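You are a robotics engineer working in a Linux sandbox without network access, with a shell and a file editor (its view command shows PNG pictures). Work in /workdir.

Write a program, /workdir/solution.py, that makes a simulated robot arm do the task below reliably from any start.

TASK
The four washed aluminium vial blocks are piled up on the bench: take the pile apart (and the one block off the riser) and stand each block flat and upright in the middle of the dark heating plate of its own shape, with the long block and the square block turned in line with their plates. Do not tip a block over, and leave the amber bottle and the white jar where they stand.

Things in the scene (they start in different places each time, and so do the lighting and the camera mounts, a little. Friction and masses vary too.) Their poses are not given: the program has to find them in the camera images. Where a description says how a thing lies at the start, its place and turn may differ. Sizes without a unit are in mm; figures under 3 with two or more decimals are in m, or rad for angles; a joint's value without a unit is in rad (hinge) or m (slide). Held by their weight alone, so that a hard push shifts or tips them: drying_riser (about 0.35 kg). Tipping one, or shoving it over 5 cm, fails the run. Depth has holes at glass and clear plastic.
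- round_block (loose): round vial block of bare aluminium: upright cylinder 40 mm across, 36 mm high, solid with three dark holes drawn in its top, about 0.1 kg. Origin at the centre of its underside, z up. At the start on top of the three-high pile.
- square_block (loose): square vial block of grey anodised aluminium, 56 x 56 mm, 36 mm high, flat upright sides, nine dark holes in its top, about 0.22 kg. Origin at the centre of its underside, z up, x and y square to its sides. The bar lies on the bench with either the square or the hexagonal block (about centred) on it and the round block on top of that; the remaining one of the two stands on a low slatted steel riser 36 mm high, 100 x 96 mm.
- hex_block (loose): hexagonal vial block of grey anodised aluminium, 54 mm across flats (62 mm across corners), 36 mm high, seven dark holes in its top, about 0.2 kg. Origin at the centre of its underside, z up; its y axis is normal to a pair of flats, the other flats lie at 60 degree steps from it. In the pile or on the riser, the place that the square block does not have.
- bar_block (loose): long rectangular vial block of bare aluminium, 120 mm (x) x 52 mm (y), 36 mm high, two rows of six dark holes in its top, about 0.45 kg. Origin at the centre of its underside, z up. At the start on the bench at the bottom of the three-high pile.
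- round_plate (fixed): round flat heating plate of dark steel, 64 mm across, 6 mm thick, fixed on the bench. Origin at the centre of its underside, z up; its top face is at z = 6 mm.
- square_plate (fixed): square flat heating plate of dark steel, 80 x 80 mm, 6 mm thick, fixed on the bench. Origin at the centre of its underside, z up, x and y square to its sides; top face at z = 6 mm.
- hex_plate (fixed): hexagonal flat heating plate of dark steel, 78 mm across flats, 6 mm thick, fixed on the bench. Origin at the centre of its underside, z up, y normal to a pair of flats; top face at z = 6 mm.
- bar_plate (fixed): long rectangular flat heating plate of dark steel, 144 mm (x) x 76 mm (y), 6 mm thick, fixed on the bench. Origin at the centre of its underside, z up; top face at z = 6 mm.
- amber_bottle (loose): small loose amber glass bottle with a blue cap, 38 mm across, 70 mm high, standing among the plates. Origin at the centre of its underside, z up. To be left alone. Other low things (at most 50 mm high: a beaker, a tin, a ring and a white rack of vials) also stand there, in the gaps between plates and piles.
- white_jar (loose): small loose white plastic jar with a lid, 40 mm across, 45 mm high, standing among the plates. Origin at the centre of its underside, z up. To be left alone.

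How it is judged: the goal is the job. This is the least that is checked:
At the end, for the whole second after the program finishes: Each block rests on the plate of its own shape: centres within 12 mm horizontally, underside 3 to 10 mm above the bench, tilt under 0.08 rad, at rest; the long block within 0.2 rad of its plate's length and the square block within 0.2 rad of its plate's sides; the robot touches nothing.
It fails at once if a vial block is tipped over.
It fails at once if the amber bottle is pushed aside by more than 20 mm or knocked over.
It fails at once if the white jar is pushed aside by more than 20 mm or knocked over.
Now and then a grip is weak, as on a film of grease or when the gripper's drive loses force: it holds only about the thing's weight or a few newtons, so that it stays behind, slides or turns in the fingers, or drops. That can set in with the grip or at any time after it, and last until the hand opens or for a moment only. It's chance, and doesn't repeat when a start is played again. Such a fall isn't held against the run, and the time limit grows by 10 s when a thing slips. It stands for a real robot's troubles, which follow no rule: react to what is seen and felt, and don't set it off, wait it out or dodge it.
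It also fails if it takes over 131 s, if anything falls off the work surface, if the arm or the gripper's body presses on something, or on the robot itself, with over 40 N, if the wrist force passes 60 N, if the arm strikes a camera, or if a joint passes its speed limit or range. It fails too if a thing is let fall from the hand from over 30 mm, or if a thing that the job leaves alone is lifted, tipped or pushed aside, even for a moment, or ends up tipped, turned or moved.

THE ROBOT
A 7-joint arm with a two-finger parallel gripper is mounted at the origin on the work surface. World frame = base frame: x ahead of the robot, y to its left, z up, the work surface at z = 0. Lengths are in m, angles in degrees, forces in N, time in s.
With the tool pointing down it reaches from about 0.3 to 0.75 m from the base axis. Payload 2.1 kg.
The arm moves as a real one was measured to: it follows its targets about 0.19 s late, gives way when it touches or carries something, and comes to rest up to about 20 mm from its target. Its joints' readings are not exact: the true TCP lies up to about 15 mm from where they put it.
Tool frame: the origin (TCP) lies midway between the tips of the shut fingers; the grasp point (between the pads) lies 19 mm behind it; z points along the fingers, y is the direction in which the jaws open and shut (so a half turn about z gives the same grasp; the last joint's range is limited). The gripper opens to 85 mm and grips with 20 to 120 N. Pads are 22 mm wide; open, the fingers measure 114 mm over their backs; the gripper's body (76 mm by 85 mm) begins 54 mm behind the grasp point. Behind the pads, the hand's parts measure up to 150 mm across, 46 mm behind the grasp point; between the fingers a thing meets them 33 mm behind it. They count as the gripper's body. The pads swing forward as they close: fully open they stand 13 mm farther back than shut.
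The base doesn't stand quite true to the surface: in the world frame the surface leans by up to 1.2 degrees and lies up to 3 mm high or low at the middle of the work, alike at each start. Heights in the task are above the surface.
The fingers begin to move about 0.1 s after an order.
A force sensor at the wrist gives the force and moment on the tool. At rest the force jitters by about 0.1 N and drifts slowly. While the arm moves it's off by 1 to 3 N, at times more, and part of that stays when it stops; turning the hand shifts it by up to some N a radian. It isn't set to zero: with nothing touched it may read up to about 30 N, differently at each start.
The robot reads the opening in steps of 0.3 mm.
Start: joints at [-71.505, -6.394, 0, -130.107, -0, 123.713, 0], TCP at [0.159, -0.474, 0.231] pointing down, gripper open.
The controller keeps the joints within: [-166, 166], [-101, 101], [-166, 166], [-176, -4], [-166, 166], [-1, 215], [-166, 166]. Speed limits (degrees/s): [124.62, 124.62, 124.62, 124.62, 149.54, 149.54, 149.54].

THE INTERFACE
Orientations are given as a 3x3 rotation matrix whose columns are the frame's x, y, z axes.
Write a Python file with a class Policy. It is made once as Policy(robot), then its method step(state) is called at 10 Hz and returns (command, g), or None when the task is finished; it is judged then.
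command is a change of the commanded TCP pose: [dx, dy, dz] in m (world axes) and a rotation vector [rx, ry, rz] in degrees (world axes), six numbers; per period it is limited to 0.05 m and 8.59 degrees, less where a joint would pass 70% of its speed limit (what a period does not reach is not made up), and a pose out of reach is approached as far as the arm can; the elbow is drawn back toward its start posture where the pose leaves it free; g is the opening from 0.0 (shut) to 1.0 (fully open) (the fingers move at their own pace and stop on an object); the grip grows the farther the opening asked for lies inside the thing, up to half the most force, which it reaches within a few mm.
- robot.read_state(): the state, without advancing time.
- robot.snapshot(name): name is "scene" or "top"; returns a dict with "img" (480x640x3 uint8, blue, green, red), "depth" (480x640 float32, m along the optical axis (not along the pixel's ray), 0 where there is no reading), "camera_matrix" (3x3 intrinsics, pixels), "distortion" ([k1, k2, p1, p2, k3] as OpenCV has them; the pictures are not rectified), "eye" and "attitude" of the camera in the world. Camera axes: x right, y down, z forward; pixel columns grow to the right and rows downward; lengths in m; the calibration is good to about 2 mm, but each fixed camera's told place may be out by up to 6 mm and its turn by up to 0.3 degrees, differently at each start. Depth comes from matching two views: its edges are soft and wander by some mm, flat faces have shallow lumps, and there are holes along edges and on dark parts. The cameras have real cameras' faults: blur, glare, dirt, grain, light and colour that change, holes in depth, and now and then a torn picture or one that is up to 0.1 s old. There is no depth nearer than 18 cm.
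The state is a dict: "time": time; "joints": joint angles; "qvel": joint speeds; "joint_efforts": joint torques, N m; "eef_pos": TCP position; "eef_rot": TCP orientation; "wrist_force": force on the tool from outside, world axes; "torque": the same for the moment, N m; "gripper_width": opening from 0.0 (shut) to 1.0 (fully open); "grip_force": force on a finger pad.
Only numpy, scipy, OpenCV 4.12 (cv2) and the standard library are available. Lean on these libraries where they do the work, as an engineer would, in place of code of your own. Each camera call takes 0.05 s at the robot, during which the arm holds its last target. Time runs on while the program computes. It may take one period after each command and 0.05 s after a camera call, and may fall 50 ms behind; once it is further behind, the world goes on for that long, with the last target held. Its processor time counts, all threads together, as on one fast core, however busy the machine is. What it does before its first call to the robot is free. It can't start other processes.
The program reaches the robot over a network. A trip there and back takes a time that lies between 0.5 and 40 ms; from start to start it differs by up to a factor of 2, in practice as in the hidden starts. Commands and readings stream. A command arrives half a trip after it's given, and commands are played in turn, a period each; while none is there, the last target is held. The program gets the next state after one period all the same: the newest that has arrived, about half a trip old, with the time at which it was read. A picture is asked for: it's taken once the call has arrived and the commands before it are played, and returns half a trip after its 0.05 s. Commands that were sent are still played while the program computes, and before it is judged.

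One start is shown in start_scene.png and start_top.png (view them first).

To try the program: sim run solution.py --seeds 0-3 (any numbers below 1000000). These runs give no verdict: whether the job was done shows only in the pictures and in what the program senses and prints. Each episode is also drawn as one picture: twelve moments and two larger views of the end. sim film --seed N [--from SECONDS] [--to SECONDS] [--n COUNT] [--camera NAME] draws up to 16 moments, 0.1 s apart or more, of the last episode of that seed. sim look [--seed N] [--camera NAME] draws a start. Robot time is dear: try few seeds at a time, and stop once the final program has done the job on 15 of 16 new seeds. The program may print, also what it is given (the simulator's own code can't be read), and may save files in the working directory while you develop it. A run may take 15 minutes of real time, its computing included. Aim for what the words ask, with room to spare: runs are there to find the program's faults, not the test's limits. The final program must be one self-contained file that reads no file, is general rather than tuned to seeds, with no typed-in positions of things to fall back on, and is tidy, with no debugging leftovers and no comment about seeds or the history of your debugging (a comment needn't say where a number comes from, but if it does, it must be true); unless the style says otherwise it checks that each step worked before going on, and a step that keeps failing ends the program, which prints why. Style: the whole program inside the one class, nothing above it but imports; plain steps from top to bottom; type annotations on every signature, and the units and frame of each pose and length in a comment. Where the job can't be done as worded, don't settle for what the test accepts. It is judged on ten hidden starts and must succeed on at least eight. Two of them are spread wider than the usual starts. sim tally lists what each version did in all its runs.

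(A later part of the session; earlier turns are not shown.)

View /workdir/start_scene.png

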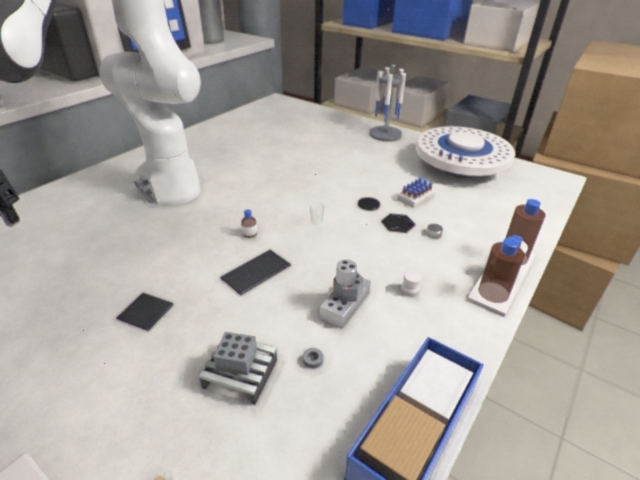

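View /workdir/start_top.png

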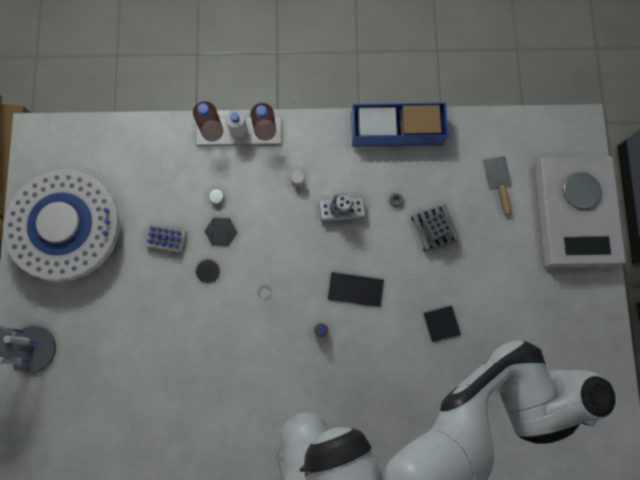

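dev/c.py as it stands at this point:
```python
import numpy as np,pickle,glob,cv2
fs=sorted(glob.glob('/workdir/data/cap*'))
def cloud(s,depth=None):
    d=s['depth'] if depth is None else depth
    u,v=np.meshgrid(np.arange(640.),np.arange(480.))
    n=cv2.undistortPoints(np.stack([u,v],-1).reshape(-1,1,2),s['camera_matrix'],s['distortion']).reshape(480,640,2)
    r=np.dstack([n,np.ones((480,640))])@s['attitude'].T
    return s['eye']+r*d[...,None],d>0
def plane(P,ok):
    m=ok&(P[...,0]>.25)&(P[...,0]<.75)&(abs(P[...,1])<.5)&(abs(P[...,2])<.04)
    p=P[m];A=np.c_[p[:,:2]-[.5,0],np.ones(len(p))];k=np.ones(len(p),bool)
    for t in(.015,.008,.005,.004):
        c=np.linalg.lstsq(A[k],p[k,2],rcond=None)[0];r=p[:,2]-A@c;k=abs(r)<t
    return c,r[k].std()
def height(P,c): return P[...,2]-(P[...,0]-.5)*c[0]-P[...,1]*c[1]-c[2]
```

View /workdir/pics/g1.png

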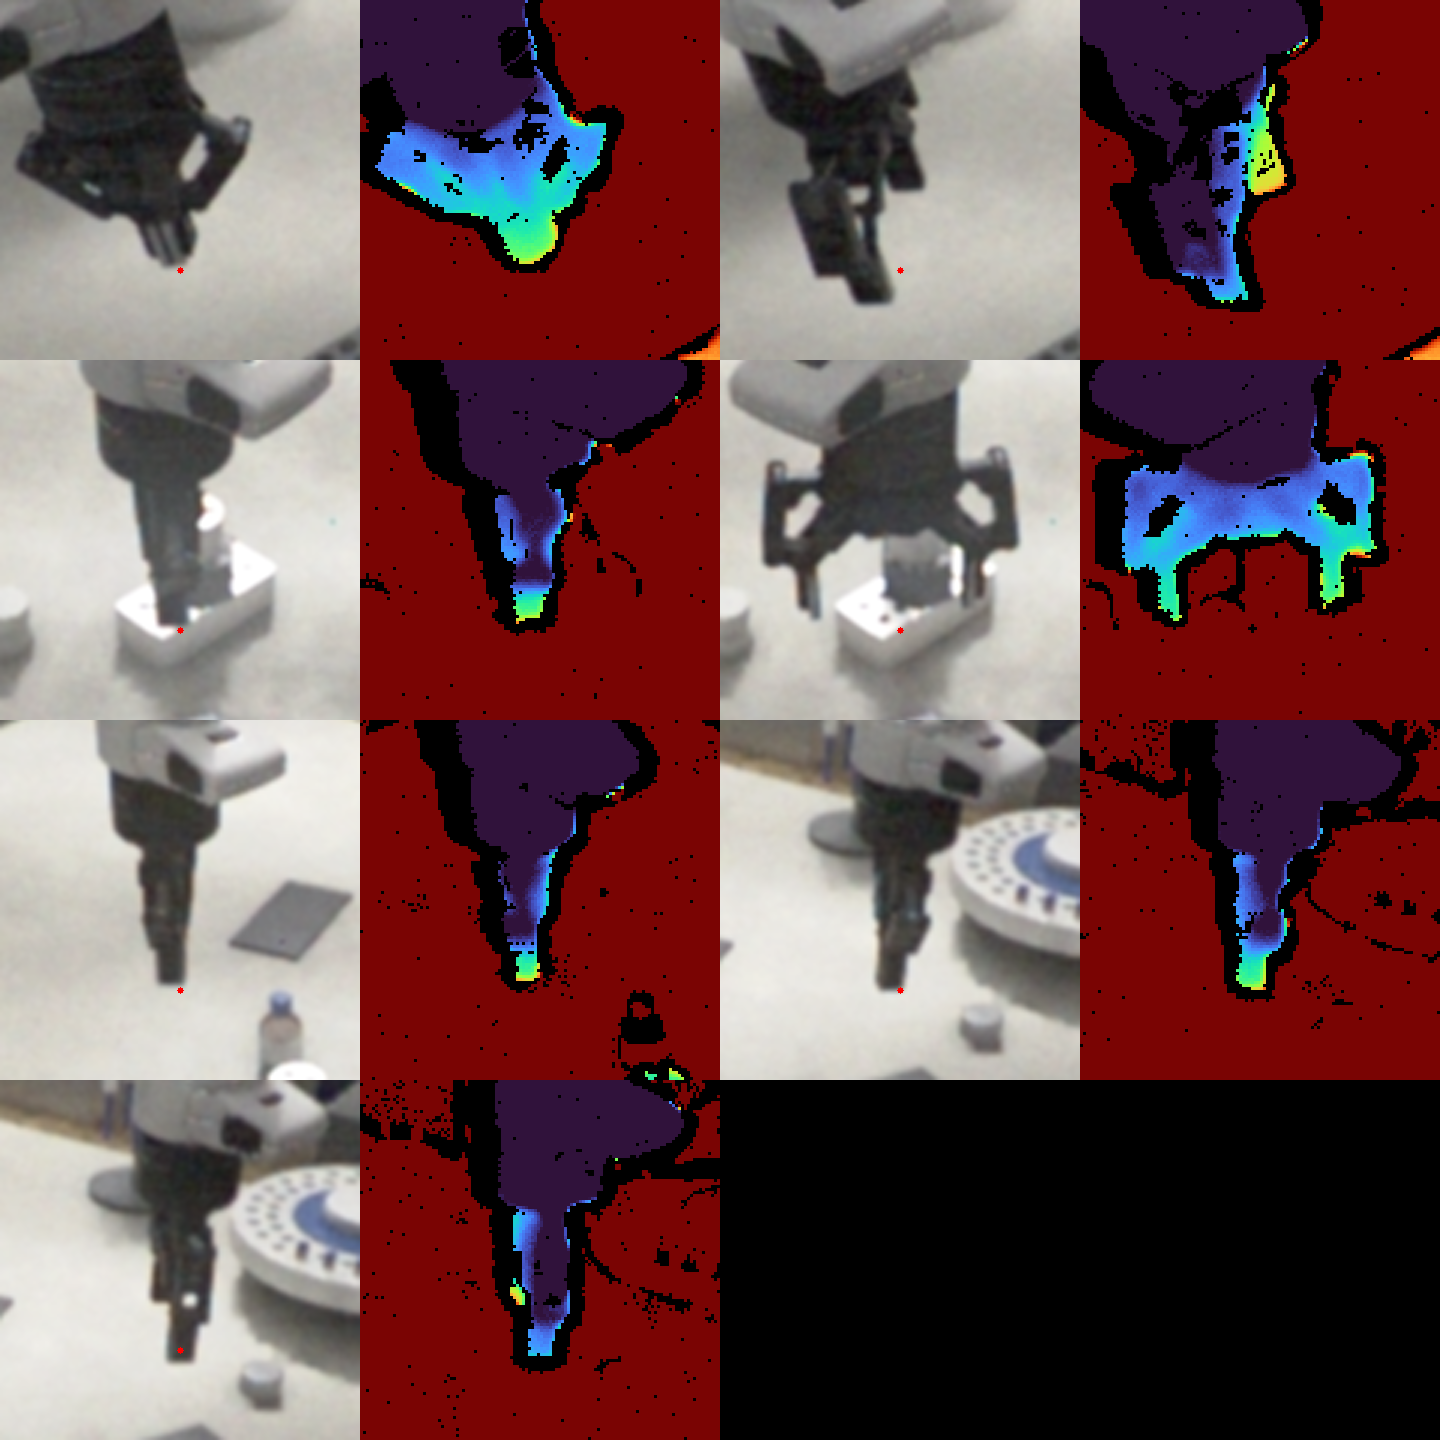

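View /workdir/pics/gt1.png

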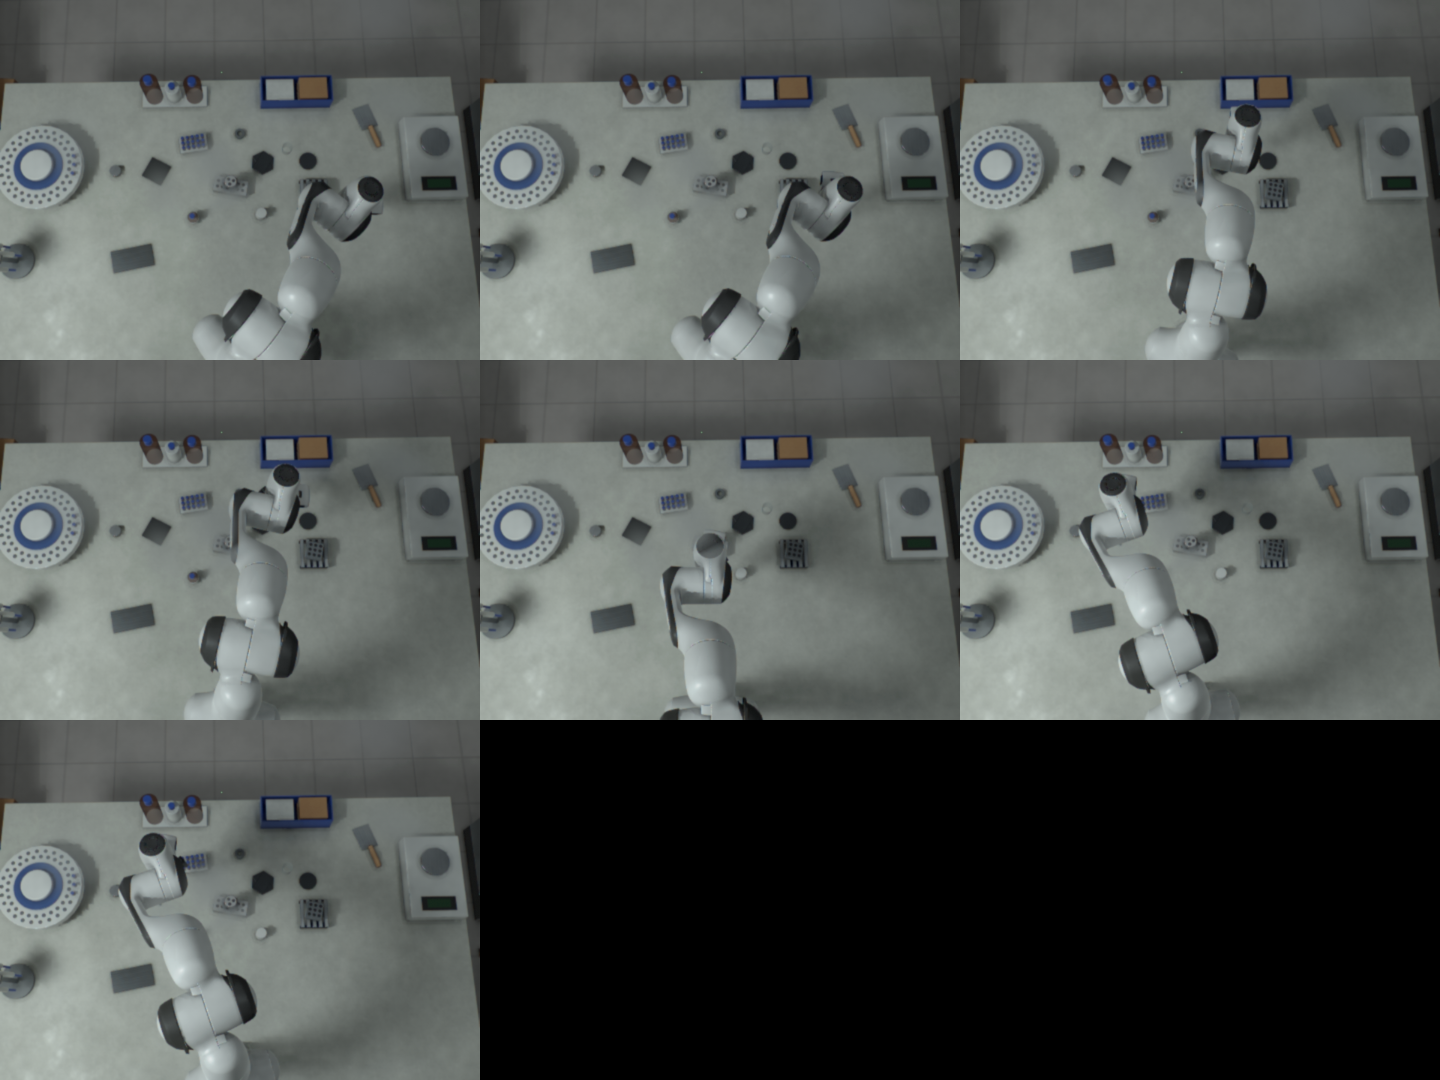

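```bash
cd /workdir; cat >> dev/c.py <<'E'
def proj(s,p):
    R=s['attitude'].T
    return cv2.projectPoints(np.array(p,float).reshape(-1,3),cv2.Rodrigues(R)[0],-R@s['eye'],s['camera_matrix'],s['distortion'])[0].reshape(-1,2)
def merged(shots):
    s=dict(shots[0]);D=np.array([x['depth'] for x in shots]);s['depth']=D.sum(0)/np.maximum((D>0).sum(0),1)
    s['img']=np.median([x['img'] for x in shots],0).astype('f4');return s
def ortho(s,c,xy,h,half=.08,res=.0007):
    g=np.arange(-half,half,res);X,Y=np.meshgrid(xy[0]+g,xy[1]-g)
    uv=proj(s,np.dstack([X,Y,h+(X-.5)*c[0]+Y*c[1]+c[2]])).reshape(len(g),len(g),2).astype('f4')
    return cv2.remap(s['img'],uv,None,cv2.INTER_CUBIC)
E
cat > dev/v4.py <<'E'
from c import *
from scipy import ndimage as ni
rows=[]
for i,f in enumerate(fs[:12]):
    d=pickle.load(open(f,'rb'));T=merged(d['top']);S=merged(d['scene'])
    P,ok=cloud(T);c,_=plane(P,ok);h=height(P,c);c[2]=0
    m=ok&(h>.058)&(h<.13)&(P[...,0]>.2)&(P[...,0]<.72)&(abs(P[...,1])<.5)
    l,n=ni.label(m);bl=[(h[l==k].max(),P[l==k].mean(0),(l==k).sum()) for k in range(1,n+1) if (l==k).sum()>150]
    print([(round(b[0],3),b[1].round(2),b[2]) for b in bl])
    bl=sorted(bl,key=lambda b:-b[0]);row=[]
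    for s,b,hh in((T,bl[0],.108),(T,bl[-1],.072),(S,bl[-1],.072)):
        o=ortho(s,c,b[1],hh,.08,.00067);row.append(np.clip(o/np.percentile(o,99)*255,0,255).astype('u1'))
    rows.append(np.hstack(row))
cv2.imwrite('pics/z.png',np.vstack([np.hstack(rows[i:i+2]) for i in range(0,12,2)]))
E
python3 dev/v4.py
```

View /workdir/pics/z.png

```text
[(np.float64(0.108), array([0.63, 0.1 , 0.09]), np.int64(439)), (np.float64(0.078), array([0.29, 0.32, 0.07]), np.int64(316))]
[(np.float64(0.076), array([0.51, 0.29, 0.06]), np.int64(282)), (np.float64(0.111), array([ 0.46, -0.32,  0.09]), np.int64(353))]
[(np.float64(0.069), array([0.56, 0.08, 0.06]), np.int64(226)), (np.float64(0.111), array([0.4 , 0.18, 0.08]), np.int64(364))]
[(np.float64(0.11), array([ 0.65, -0.18,  0.09]), np.int64(414)), (np.float64(0.081), array([0.56, 0.09, 0.07]), np.int64(323))]
[(np.float64(0.077), array([0.51, 0.03, 0.07]), np.int64(272)), (np.float64(0.111), array([0.42, 0.27, 0.08]), np.int64(466))]
[(np.float64(0.074), array([0.67, 0.24, 0.07]), np.int64(306)), (np.float64(0.108), array([0.46, 0.23, 0.09]), np.int64(327))]
[(np.float64(0.11), array([0.64, 0.22, 0.08]), np.int64(400)), (np.float64(0.077), array([ 0.28, -0.34,  0.07]), np.int64(483))]
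[(np.float64(0.111), array([ 0.53, -0.  ,  0.09]), np.int64(378)), (np.float64(0.076), array([ 0.51, -0.3 ,  0.08]), np.int64(304))]
[(np.float64(0.076), array([ 0.59, -0.01,  0.06]), np.int64(222)), (np.float64(0.113), array([ 0.45, -0.29,  0.09]), np.int64(477))]
[(np.float64(0.111), array([ 0.58, -0.15,  0.08]), np.int64(382)), (np.float64(0.078), array([0.39, 0.35, 0.06]), np.int64(498))]
[(np.float64(0.12), array([0.66, 0.04, 0.09]), np.int64(415)), (np.float64(0.076), array([0.52, 0.11, 0.07]), np.int64(285))]
[(np.float64(0.081), array([ 0.49, -0.16,  0.09]), np.int64(319)), (np.float64(0.113), array([0.29, 0.33, 0.1 ]), np.int64(445))]
```

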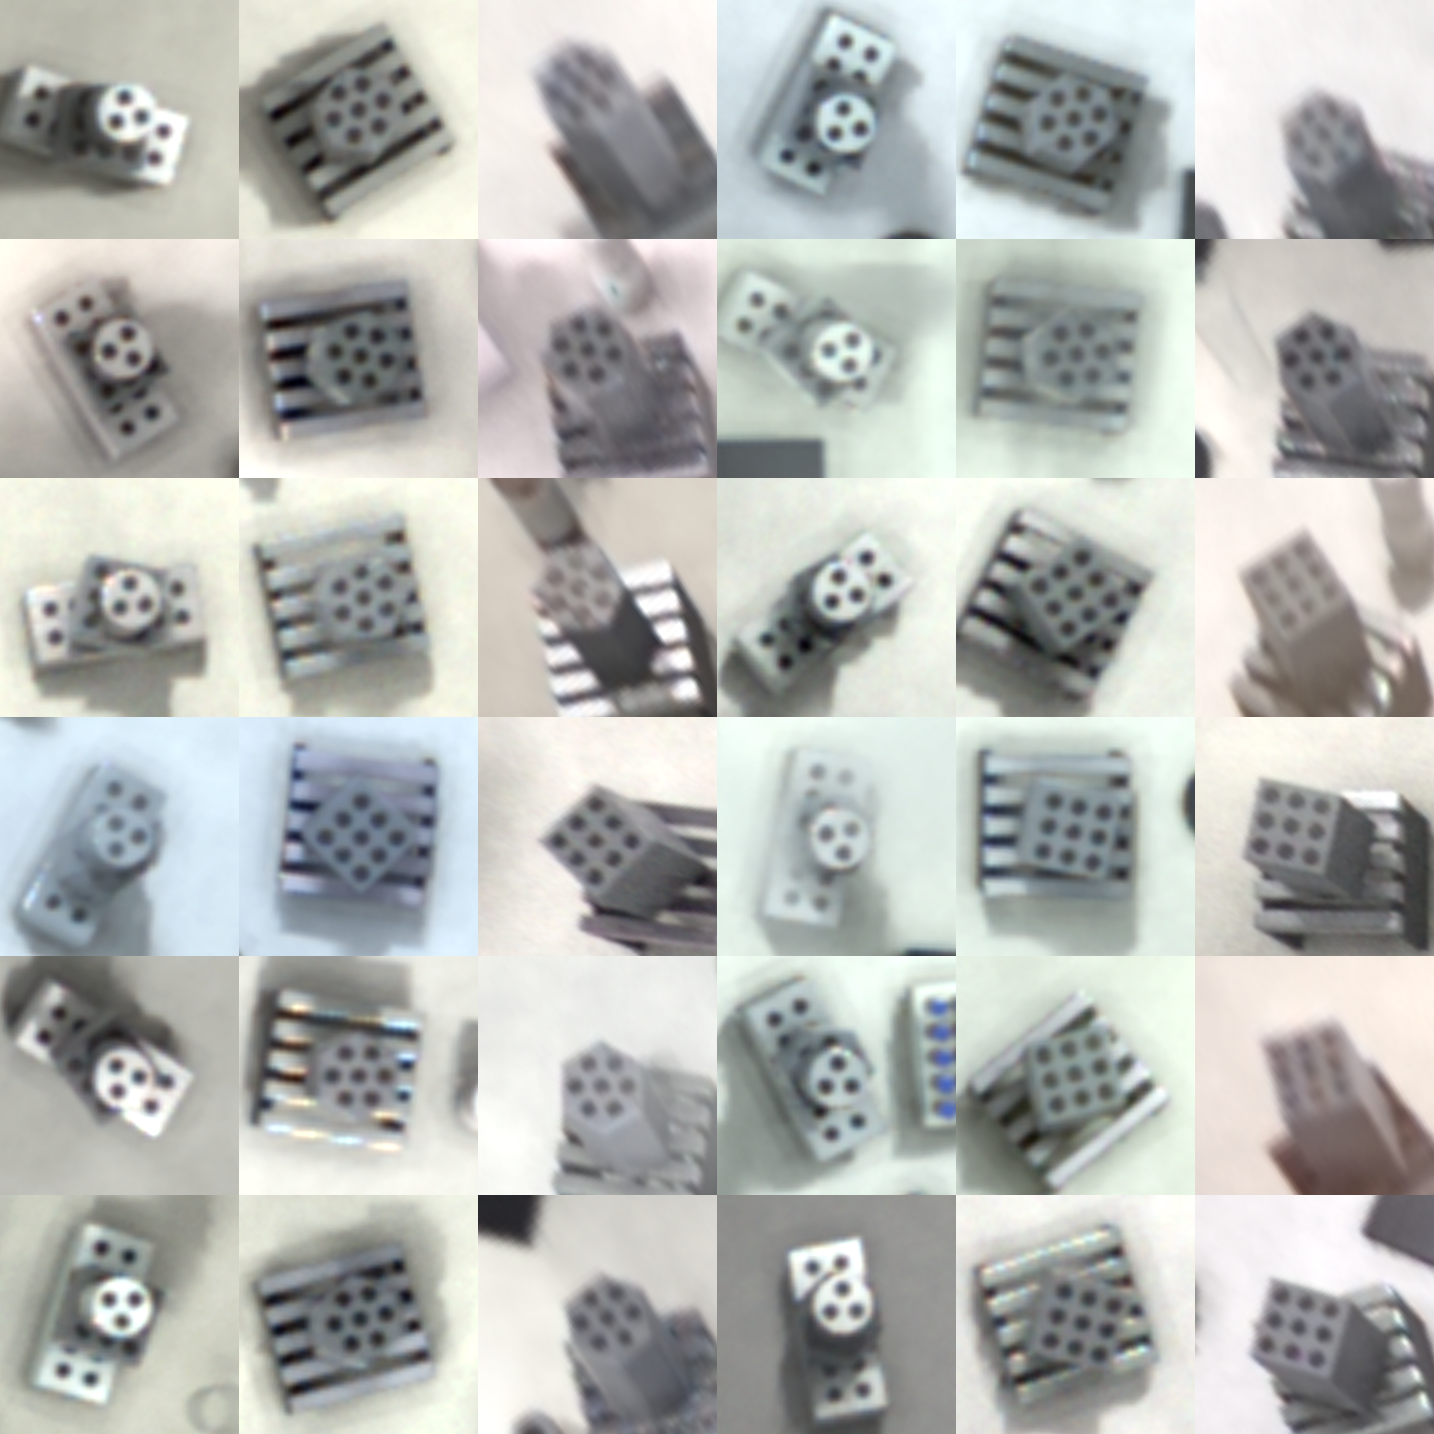

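```bash
cd /workdir; cat > dev/head.py <<'E'
from typing import Any, Generator, Iterator, Optional

import cv2
import numpy as np
from scipy import ndimage, optimize, spatial
from scipy.spatial.transform import Rotation


class Policy:
    """Moves four vial blocks from the pile and the riser onto their heating plates.

    Lengths are in m, angles in rad, forces in N and times in s unless a comment says otherwise.
    The bench frame is the world frame as the top camera sees it, leaned so that the bench is z = 0.
    A pose is [x, y, z, yaw] in the bench frame: of the middle of a block's underside, of the middle
    of a plate's top face, or of the TCP with the tool pointing down (yaw is that of the tool's x axis).
    """

    # The things, each in its own frame (m, rad).
    BLOCK_HEIGHT = 0.036
    PLATE_HEIGHT = 0.006
    RISER_HEIGHT = 0.036
    HOLE_RADIUS = 0.005
    # Outlines, as the distances (m) from the middle to sides whose normals are evenly spaced, the first along y.
    BLOCKS = {"round": [0.020] * 24, "square": [0.028] * 4, "hex": [0.027] * 6, "bar": [0.026, 0.060] * 2}
    PLATES = {"round": [0.032] * 24, "square": [0.040] * 4, "hex": [0.039] * 6, "bar": [0.038, 0.072] * 2}
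    HOLES = {
        "round": [(0.0105 * np.cos(a), 0.0105 * np.sin(a)) for a in np.arange(3) * 2 * np.pi / 3],
        "square": [(0.0165 * i, 0.0165 * j) for i in (-1, 0, 1) for j in (-1, 0, 1)],
        "hex": [(0.0, 0.0)] + [(0.017 * np.cos(a), 0.017 * np.sin(a)) for a in np.arange(6) * np.pi / 3],
        "bar": [(0.019 * (i - 2.5), 0.010 * j) for i in range(6) for j in (-1, 1)],
    }
    OUTLINE_TURN = {"round": np.pi / 12, "square": np.pi / 2, "hex": np.pi / 3, "bar": np.pi}  # maps it onto itself
    PATTERN_TURN = {**OUTLINE_TURN, "round": 2 * np.pi / 3}

    # The work: a ring about the base axis, a little wider than the arm's reach (m, bench frame).
    WORK_RADII = (0.25, 0.78)
    WORK_MIDDLE = np.array([0.5, 0.0, 0.0])
    TALLEST = 0.135  # m above the bench; whatever is higher is not a thing of the job

E
cat > dev/vision.py <<'E'
    # ------------------------------------------------------------------ cameras

    def _photograph(self, name: str, count: int) -> dict:
        """Merge some pictures into the camera's rectified `grey` and `depth` (m, NaN where there is none)."""
        shots = [self.robot.snapshot(name) for _ in range(count)]
        if name not in self.cameras:
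            told = shots[0]
            matrix = told["camera_matrix"]
            rows, columns = np.indices(told["depth"].shape)
            self.cameras[name] = {
                "matrix": matrix,
                "maps": cv2.initUndistortRectifyMap(
                    matrix, told["distortion"], None, matrix, rows.shape[::-1], cv2.CV_32FC1),
                "rays": np.dstack([columns, rows, np.ones_like(rows)]) @ np.linalg.inv(matrix).T,  # camera frame
                "eye": told["eye"].copy(),  # m; like the attitude, in the world frame until `_level` is done
                "attitude": told["attitude"].copy(),
                "depth_scale": 1.0,
            }
        camera = self.cameras[name]
        grey = np.median([cv2.cvtColor(shot["img"], cv2.COLOR_BGR2GRAY) for shot in shots], axis=0)
        depths = np.array([shot["depth"] for shot in shots])
        readings = (depths > 0).sum(axis=0)
        depth = np.where(readings > 0, depths.sum(axis=0) / np.maximum(readings, 1), np.nan)
        camera["grey"] = cv2.remap(grey.astype(np.float32), *camera["maps"], cv2.INTER_CUBIC)
        camera["depth"] = cv2.remap(depth.astype(np.float32), *camera["maps"], cv2.INTER_NEAREST)
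        return camera

    @staticmethod
    def _cloud(camera: dict) -> np.ndarray:
        """The point (m, in the frame of the camera's eye and attitude) seen at each pixel."""
        rays = camera["rays"] @ camera["attitude"].T
        return camera["eye"] + rays * (camera["depth"] * camera["depth_scale"])[..., None]

    def _in_work(self, points: np.ndarray) -> np.ndarray:
        """Which of the points (m, bench frame) lie over the work."""
        radius = np.hypot(points[..., 0], points[..., 1])
        return (radius > self.WORK_RADII[0]) & (radius < self.WORK_RADII[1]) & (points[..., 0] > 0.1)

    def _level(self, camera: dict) -> np.ndarray:
        """Turn and scale a camera so that it sees the bench at z = 0; return the bench's lean (rad, world axes)."""
        points = self._cloud(camera)[::3, ::3]
        points = points[self._in_work(points) & (np.abs(points[..., 2]) < 0.05)] - self.WORK_MIDDLE
        terms = np.column_stack([points[:, :2], np.ones(len(points))])
        on_bench = np.ones(len(points), bool)
        for band in (0.015, 0.008, 0.005, 0.005, 0.005):
            plane = np.linalg.lstsq(terms[on_bench], points[on_bench, 2], rcond=None)[0]
            on_bench = np.abs(terms @ plane - points[:, 2]) < band
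        lean = np.array([plane[1], -plane[0], 0.0])
        upright = Rotation.from_rotvec(-lean).as_matrix()
        camera["eye"] = upright @ (camera["eye"] - self.WORK_MIDDLE) + self.WORK_MIDDLE
        camera["attitude"] = upright @ camera["attitude"]
        camera["depth_scale"] = camera["eye"][2] / (camera["eye"][2] - plane[2])
        return lean

    @staticmethod
    def _axes(yaw: float) -> np.ndarray:
        """The axes (columns, bench frame) of an upright frame turned by `yaw` (rad)."""
        cos, sin = np.cos(yaw), np.sin(yaw)
        return np.array([[cos, -sin, 0.0], [sin, cos, 0.0], [0.0, 0.0, 1.0]])

    @staticmethod
    def _grid(half: float, pitch: float) -> np.ndarray:
        """The [u, v] (m from its middle) of each cell of a square patch that reaches `half` (m) each way."""
        cells = round(half / pitch)
        return np.dstack(np.meshgrid(*[np.arange(-cells, cells + 1) * pitch] * 2))

    @staticmethod
    def _patch(camera: dict, image: np.ndarray, middle: np.ndarray, axes: np.ndarray,
               half: float, pitch: float) -> np.ndarray:
        """An image resampled on `_grid`, laid on the first two `axes` about `middle` (m, bench frame)."""
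        cells = round(half / pitch)
        steps = axes[:, :2] * pitch
        corner = middle - cells * steps.sum(axis=1) - camera["eye"]
        warp = camera["matrix"] @ camera["attitude"].T @ np.column_stack([steps, corner])
        return cv2.warpPerspective(image, warp, (2 * cells + 1,) * 2, borderMode=cv2.BORDER_REPLICATE,
                                   flags=cv2.INTER_LINEAR | cv2.WARP_INVERSE_MAP)

    # ------------------------------------------------------------------ finding things

    @staticmethod
    def _outside(sides: list, points: np.ndarray) -> np.ndarray:
        """How far (m) points (m, in the outline's frame) lie outside an outline; negative inside."""
        angles = np.arange(len(sides)) * 2 * np.pi / len(sides)
        return (points[..., :2] @ np.array([-np.sin(angles), np.cos(angles)]) - sides).max(axis=-1)

    def _drawing(self, kind: str, is_plate: bool, yaw: float, pitch: float) -> tuple[np.ndarray, np.ndarray]:
        """How a plate or a block's top turned by `yaw` looks on `_grid` of `pitch` (m), and the cells that count."""
        sides = (self.PLATES if is_plate else self.BLOCKS)[kind]
        points = self._grid(self._radius(sides) + 0.008 * is_plate, pitch) @ self._axes(yaw)[:2, :2]
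        outside = self._outside(sides, points)
        if is_plate:
            light, counts = outside, np.abs(outside) < 0.009
        else:
            light = np.linalg.norm(points[:, :, None] - self.HOLES[kind], axis=-1).min(axis=-1) - self.HOLE_RADIUS
            counts = outside < -0.003
        return np.tanh(light / 0.003).astype(np.float32), counts

    @staticmethod
    def _radius(sides: list) -> float:
        """The distance (m) from an outline's middle to its corners."""
        return float(np.hypot(*sides[:2]) if len(sides) == 4 else sides[0] / np.cos(np.pi / len(sides)))

    def _search(self, camera: dict, kind: str, is_plate: bool, middle: np.ndarray, reach: float,
                yaws: np.ndarray, pitch: float) -> tuple[np.ndarray, np.ndarray]:
        """The best correlation with a thing's drawing, and its pose, at each cell of a level grid.

        The grid has cells of `pitch` (m) and reaches `reach` (m) each way from `middle` (m, bench frame).
        """
        offsets = self._grid(reach, pitch)
        scores = []
        for yaw in yaws:
            drawing, counts = self._drawing(kind, is_plate, yaw, pitch)
            half = (len(offsets) // 2 + len(drawing) // 2) * pitch
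            patch = self._patch(camera, camera["grey"], middle, np.eye(3), half, pitch)
            scores.append(cv2.matchTemplate(patch, drawing, cv2.TM_CCOEFF_NORMED, mask=counts.astype(np.float32)))
        scores = np.nan_to_num(scores, posinf=0.0, neginf=0.0)
        poses = np.dstack([middle[:2] + offsets, np.full(offsets.shape[:2], middle[2]), yaws[scores.argmax(axis=0)]])
        return scores.max(axis=0), poses

    def _refine(self, camera: dict, kind: str, is_plate: bool, pose: np.ndarray) -> tuple[float, np.ndarray]:
        """The correlation and pose (bench frame) of the drawing that fits best near `pose`, at the same height."""
        pitch = 0.0015  # m
        drawing, counts = self._drawing(kind, is_plate, 0.0, pitch)
        units = np.array([[0.002, 0.0, 0.0, 0.0], [0.0, 0.002, 0.0, 0.0], [0.0, 0.0, 0.0, 0.06]])

        def misfit(change: np.ndarray) -> float:
            trial = pose + change @ units
            patch = self._patch(camera, camera["grey"], trial[:3], self._axes(trial[3]),
                                len(drawing) // 2 * pitch, pitch)
            return -float(cv2.matchTemplate(patch[counts], drawing[counts], cv2.TM_CCOEFF_NORMED)[0, 0])

        best = optimize.minimize(misfit, np.zeros(3), method="Nelder-Mead",
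                                 options={"initial_simplex": np.eye(4, 3), "xatol": 0.05, "fatol": 1e-3})
        return -best.fun, pose + best.x @ units

    def _find_plates(self) -> None:
        """Find the four plates with the top camera: dark outlines that lie flat on the bench."""
        top = self.cameras["top"]
        middle = self.WORK_MIDDLE + [0.0, 0.0, self.PLATE_HEIGHT / 2]
        reach, pitch = 0.62, 0.005  # m
        heights = self._patch(top, np.nan_to_num(self.relief[..., 2]).astype(np.float32), middle, np.eye(3),
                              reach, pitch)
        flat = ndimage.uniform_filter(heights, 9) < 0.016
        finds = []
        for kind in self.PLATES:
            yaws = np.arange(0.0, self.OUTLINE_TURN[kind] - 0.1, np.pi / 18)
            scores, poses = self._search(top, kind, True, middle, reach, yaws, pitch)
            peaks = (scores == ndimage.maximum_filter(scores, 13)) & flat & self._in_work(poses)
            for pose in poses[peaks][np.argsort(-scores[peaks])[:4]]:
                finds.append((*self._refine(top, kind, True, pose), kind))
        for index in np.argsort([-find[0] for find in finds]):
            score, pose, kind = finds[index]
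            taken = any(np.linalg.norm(pose[:2] - other[:2]) < 0.06 for other in self.plates.values())
            if score > 0.7 and kind not in self.plates and not taken:
                self.plates[kind] = pose + [0.0, 0.0, self.PLATE_HEIGHT / 2, 0.0]
        if len(self.plates) < len(self.PLATES):
            raise RuntimeError(f"of the plates only these were found: {sorted(self.plates)}")

    def _match_block(self, kind: str, near: np.ndarray, reach: float = 0.03) -> tuple[float, np.ndarray]:
        """The correlation and pose of a block's holes within `reach` (m) of the pose `near`, at its height."""
        top = self.cameras["top"]
        yaws = np.arange(0.0, self.PATTERN_TURN[kind] - 0.01, np.pi / 24)
        scores, poses = self._search(top, kind, False, near[:3] + [0.0, 0.0, self.BLOCK_HEIGHT], reach, yaws, 0.002)
        score, pose = self._refine(top, kind, False, poses[np.unravel_index(scores.argmax(), scores.shape)])
        return score, pose - [0.0, 0.0, self.BLOCK_HEIGHT, 0.0]
E
cat > dev/t1.py <<'E'
from c import *
import time,sys
from scipy import ndimage as ni
cv2.setNumThreads(1)
np.set_printoptions(precision=3,suppress=True,linewidth=200)
exec(open('dev/head.py').read()+open('dev/vision.py').read())
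class Rb:
    def __init__(s,d): s.d=d;s.i=0
    def snapshot(s,n): s.i+=1;return s.d[n][s.i%len(s.d[n])]
avg={k:[] for k in Policy.HOLES};out=[]
for f in fs:
    p=Policy();p.robot=Rb(pickle.load(open(f,'rb')));p.cameras={};p.plates={}
    t=time.process_time()
    T=p._photograph('top',5);S=p._photograph('scene',5);p._level(T);p._level(S);p.relief=P=p._cloud(T)
    t1=time.process_time();p._find_plates();t2=time.process_time()
    print(f[-12:],'%.2f %.2f'%(t1-t,t2-t1),T['depth_scale'].round(4),S['depth_scale'].round(4))
    for k in p.PLATES:
        q=p.plates[k]-[0,0,.003,0]
        sc,po=p._search(S,k,True,q[:3],.03,q[3:],.002);r=p._refine(S,k,True,po[np.unravel_index(sc.argmax(),sc.shape)])
        print('  ',k,q,'%.2f'%p._refine(T,k,True,q)[0],'scene %.2f'%r[0],((r[1]-q)*[1e3,1e3,0,57]).round(1))
    h=P[...,2];l,n=ni.label((h>.058)&(h<.13)&p._in_work(P)&(P[...,0]<.72))
    bl=sorted([(h[l==k].max(),P[l==k].mean(0)) for k in range(1,n+1) if (l==k).sum()>150],key=lambda b:-b[0])
    for b,z,ks in((bl[0],.072,['round']),(bl[-1],.036,['hex','square'])):
        t=time.process_time();r=[p._match_block(k,np.r_[b[1][:2],z,0]) for k in ks];print('   ',[(k,round(x[0],2)) for k,x in zip(ks,r)],round(time.process_time()-t,3))
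        i=np.argmax([x[0] for x in r]);q=r[i][1];a=p._patch(T,T['grey'],q[:3]+[0,0,.036],p._axes(q[3]),.04,.0002);avg[ks[i]].append(a/a.mean())
cv2.imwrite('pics/avg.png',np.hstack([np.mean(v,0)*130 for v in avg.values() if v]))
for k,v in avg.items():
    if v:
        a=np.mean(v,0).astype('f4');b=cv2.GaussianBlur(a,(0,0),8);m=np.argwhere(b==ni.minimum_filter(b,41))-200;print(k,(m[abs(m).max(1)<110]*.2).tolist())
E
OMP_NUM_THREADS=1 python3 dev/t1.py
```

View /workdir/pics/avg.png

```text
18105631.pkl 0.09 5.16 1.0023 1.0147
   round [ 0.407 -0.206  0.003  0.033] 0.99 scene 0.96 [-10.6   8.7   0.   -0.6]
   square [0.441 0.349 0.003 1.35 ] 0.99 scene 0.96 [-7.6 12.1  0.  -0.3]
   hex [ 0.57  -0.037  0.003  0.492] 0.98 scene 0.95 [-8.3  8.9  0.  -0.2]
   bar [ 0.573 -0.425  0.003  1.833] 0.98 scene 0.95 [-10.2   5.9   0.   -0.6]
    [('round', np.float64(0.97))] 0.06
    [('hex', np.float64(0.95)), ('square', np.float64(0.44))] 0.231
18205624.pkl 0.08 5.31 1.0003 1.004
   round [ 0.534 -0.458  0.003  0.044] 0.97 scene 0.87 [  8.8 -13.1   0.    5.9]
   square [ 0.626 -0.244  0.003  0.039] 0.99 scene 0.66 [ 13.  -16.    0.    0.6]
   hex [0.349 0.312 0.003 0.826] 0.98 scene 0.92 [  6.2 -10.8   0.   -0.7]
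   bar [0.637 0.191 0.003 1.506] 0.99 scene 0.95 [  7.6 -11.3   0.    0.2]
    [('round', np.float64(0.98))] 0.058
    [('hex', np.float64(0.94)), ('square', np.float64(0.47))] 0.206
18461077.pkl 0.06 5.51 0.9997 1.0114
   round [0.692 0.152 0.003 0.103] 0.99 scene 0.96 [-6.4  4.8  0.   1.6]
   square [ 0.509 -0.39   0.003 -0.028] 0.98 scene 0.80 [-1.6 -3.3  0.   1.2]
   hex [0.479 0.43  0.003 0.111] 0.99 scene 0.94 [-10.6   6.9   0.   -0.9]
   bar [ 0.673 -0.118  0.003  1.308] 0.97 scene 0.95 [-5.3  1.1  0.   0.1]
    [('round', np.float64(0.99))] 0.069
    [('hex', np.float64(0.97)), ('square', np.float64(0.59))] 0.25
18996182.pkl 0.06 5.37 1.0006 1.0021
   round [0.405 0.093 0.003 0.074] 0.96 scene 0.96 [ 0.1 -2.1  0.   0.2]
   square [ 0.628 -0.291  0.003  0.021] 0.94 scene 0.96 [ 3.8 -2.3  0.  -0.1]
   hex [0.581 0.297 0.003 0.045] 0.96 scene 0.96 [ 2.7 -1.9  0.   0.4]
   bar [0.413 0.31  0.003 1.275] 0.97 scene 0.96 [ 0.1 -2.2  0.  -0.2]
    [('round', np.float64(0.98))] 0.06
    [('hex', np.float64(0.95)), ('square', np.float64(0.42))] 0.218
19333328.pkl 0.06 4.79 1.0017 1.0081
   round [ 0.515  0.456  0.003 -0.008] 0.99 scene 0.92 [-15.6   7.6   0.   -0.4]
   square [ 0.663 -0.279  0.003  1.132] 0.99 scene 0.78 [-11.1   0.7   0.   -0.3]
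   hex [0.717 0.03  0.003 0.244] 0.99 scene 0.65 [-9.9  1.5  0.  -0.5]
   bar [ 0.509 -0.313  0.003  1.905] 0.99 scene 0.93 [-13.5   2.7   0.    0.1]
    [('round', np.float64(0.97))] 0.065
    [('hex', np.float64(0.95)), ('square', np.float64(0.4))] 0.232
19336029.pkl 0.07 4.77 1.004 1.0013
   round [ 0.677  0.013  0.003 -0.   ] 0.99 scene 0.93 [-11.9   5.5   0.    1.7]
   square [ 0.514 -0.288  0.003  1.219] 0.99 scene 0.97 [-10.6   6.8   0.   -0. ]
   hex [ 0.577 -0.158  0.003  0.724] 0.99 scene 0.93 [-11.4   6.3   0.    0.1]
   bar [0.504 0.07  0.003 1.215] 0.99 scene 0.96 [-11.8   6.2   0.    0.3]
    [('round', np.float64(0.98))] 0.06
    [('hex', np.float64(0.43)), ('square', np.float64(0.96))] 0.248
19376841.pkl 0.06 5.33 0.9998 1.0024
   round [ 0.35   0.382  0.003 -0.003] 0.98 scene 0.93 [-6.3  0.7  0.   1.3]
   square [ 0.591 -0.265  0.003  1.3  ] 0.99 scene 0.89 [ 1.2 -2.6  0.  -0.4]
   hex [0.561 0.007 0.003 0.604] 0.99 scene 0.76 [ 0.1 -3.2  0.  -0.4]
   bar [0.427 0.113 0.003 1.202] 0.99 scene 0.92 [-2.8 -1.4  0.   0.2]
    [('round', np.float64(0.98))] 0.059
    [('hex', np.float64(0.48)), ('square', np.float64(0.98))] 0.228
20033090.pkl 0.06 4.72 1.0033 1.0208
   round [ 0.628 -0.288  0.003  0.001] 0.99 scene 0.79 [-10.7   1.3   0.   -0.1]
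   square [0.602 0.266 0.003 1.07 ] 0.94 scene 0.83 [-11.    7.7   0.    0.4]
   hex [ 0.624 -0.122  0.003 -0.076] 0.95 scene 0.27 [-4.8 -1.9  0.  -5.1]
   bar [0.289 0.342 0.003 1.751] 0.96 scene 0.86 [-16.8  12.5   0.    0.4]
    [('round', np.float64(0.97))] 0.065
    [('hex', np.float64(0.51)), ('square', np.float64(0.97))] 0.242
20137756.pkl 0.06 4.60 0.9972 0.993
   round [0.671 0.146 0.003 0.065] 0.99 scene 0.95 [ 3.3 -8.5  0.   2.1]
   square [ 0.317 -0.356  0.003  0.039] 0.97 scene 0.98 [ 5.7 -7.7  0.   0.1]
   hex [ 0.401 -0.118  0.003  0.735] 0.98 scene 0.95 [ 4.4 -7.6  0.   0.3]
   bar [0.347 0.343 0.003 1.261] 0.99 scene 0.97 [ 4.1 -9.3  0.   0.3]
    [('round', np.float64(0.96))] 0.069
    [('hex', np.float64(0.95)), ('square', np.float64(0.45))] 0.246
20743468.pkl 0.05 5.07 0.9988 1.0012
   round [ 0.661  0.152  0.003 -0.043] 0.97 scene 0.95 [-2.5  5.7  0.   3.8]
   square [0.572 0.287 0.003 0.013] 0.94 scene 0.96 [-1.9  5.3  0.   0.4]
   hex [0.492 0.033 0.003 0.833] 0.98 scene 0.96 [-1.9  5.5  0.   0.3]
   bar [ 0.448 -0.378  0.003  1.301] 0.98 scene 0.97 [-0.8  6.   0.   0.1]
    [('round', np.float64(0.98))] 0.062
    [('hex', np.float64(0.42)), ('square', np.float64(0.95))] 0.214
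21335151.pkl 0.06 5.25 1.0037 1.0028
   round [ 0.564 -0.057  0.003  0.104] 0.99 scene 0.98 [ 6.5  1.9  0.  -1.3]
   square [0.375 0.301 0.003 1.327] 0.99 scene 0.97 [ 6.2 -1.   0.   0. ]
   hex [ 0.607 -0.319  0.003  0.144] 0.99 scene 0.97 [5.9 3.7 0.  0.3]
   bar [ 0.486 -0.333  0.003  1.47 ] 0.96 scene 0.96 [7.6 2.6 0.  0.1]
    [('round', np.float64(0.98))] 0.057
    [('hex', np.float64(0.96)), ('square', np.float64(0.43))] 0.215
21803262.pkl 0.07 5.21 1.0116 1.0002
   round [ 0.553  0.46   0.003 -0.051] 0.84 scene 0.89 [-12.9  -4.9   0.    2.7]
   square [ 0.676 -0.128  0.003  0.314] 0.99 scene 0.90 [-14.1  -6.2   0.   -0.4]
   hex [ 0.597  0.215  0.003 -0.003] 0.98 scene 0.92 [-13.4  -5.3   0.   -0.2]
   bar [0.539 0.006 0.003 1.171] 0.99 scene 0.94 [-13.8  -4.6   0.   -0.2]
    [('round', np.float64(0.97))] 0.062
    [('hex', np.float64(0.42)), ('square', np.float64(0.97))] 0.246
21987067.pkl 0.07 4.86 1.0017 1.0116
   round [0.408 0.394 0.003 0.095] 0.99 scene 0.92 [ 1.3 10.2  0.   0.9]
   square [ 0.446 -0.063  0.003  1.407] 0.99 scene 0.44 [ 6.8 -1.2  0.   0.7]
   hex [ 0.555 -0.344  0.003  0.401] 0.99 scene 0.58 [ 6.6 -1.1  0.  -0.3]
   bar [0.576 0.219 0.003 1.841] 0.99 scene 0.94 [ 2.9  8.   0.  -0.1]
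    [('round', np.float64(0.98))] 0.059
    [('hex', np.float64(0.47)), ('square', np.float64(0.97))] 0.229
22065630.pkl 0.06 4.98 0.9968 1.011
   round [0.47  0.436 0.003 0.017] 0.99 scene 0.94 [-2.9  9.5  0.   3.4]
   square [ 0.583 -0.033  0.003  0.351] 0.98 scene 0.97 [-0.9  6.7  0.  -0.1]
   hex [ 0.47  -0.26   0.003 -0.063] 0.97 scene 0.82 [0.3 4.7 0.  1.2]
   bar [ 0.323 -0.322  0.003  1.432] 0.98 scene 0.55 [ 3.4  1.5  0.  -0. ]
    [('round', np.float64(0.98))] 0.062
    [('hex', np.float64(0.48)), ('square', np.float64(0.97))] 0.193
round [[-19.400000000000002, 13.8], [-8.6, -5.0], [0.0, 10.200000000000001], [8.6, -5.0]]
square [[-17.2, 0.0], [-17.0, -17.0], [-17.0, 17.0], [-0.2, 0.0], [0.0, -17.0], [0.0, 17.2], [17.0, -17.0], [17.0, 0.0], [17.0, 17.0]]
hex [[-15.200000000000001, -8.8], [-15.200000000000001, 9.0], [0.0, -17.6], [0.0, 0.0], [0.2, 17.400000000000002], [15.200000000000001, -8.6], [15.200000000000001, 8.8]]
[ WARN:0@103.086] global loadsave.cpp:1063 imwrite_ Unsupported depth image for selected encoder is fallbacked to CV_8U.
```

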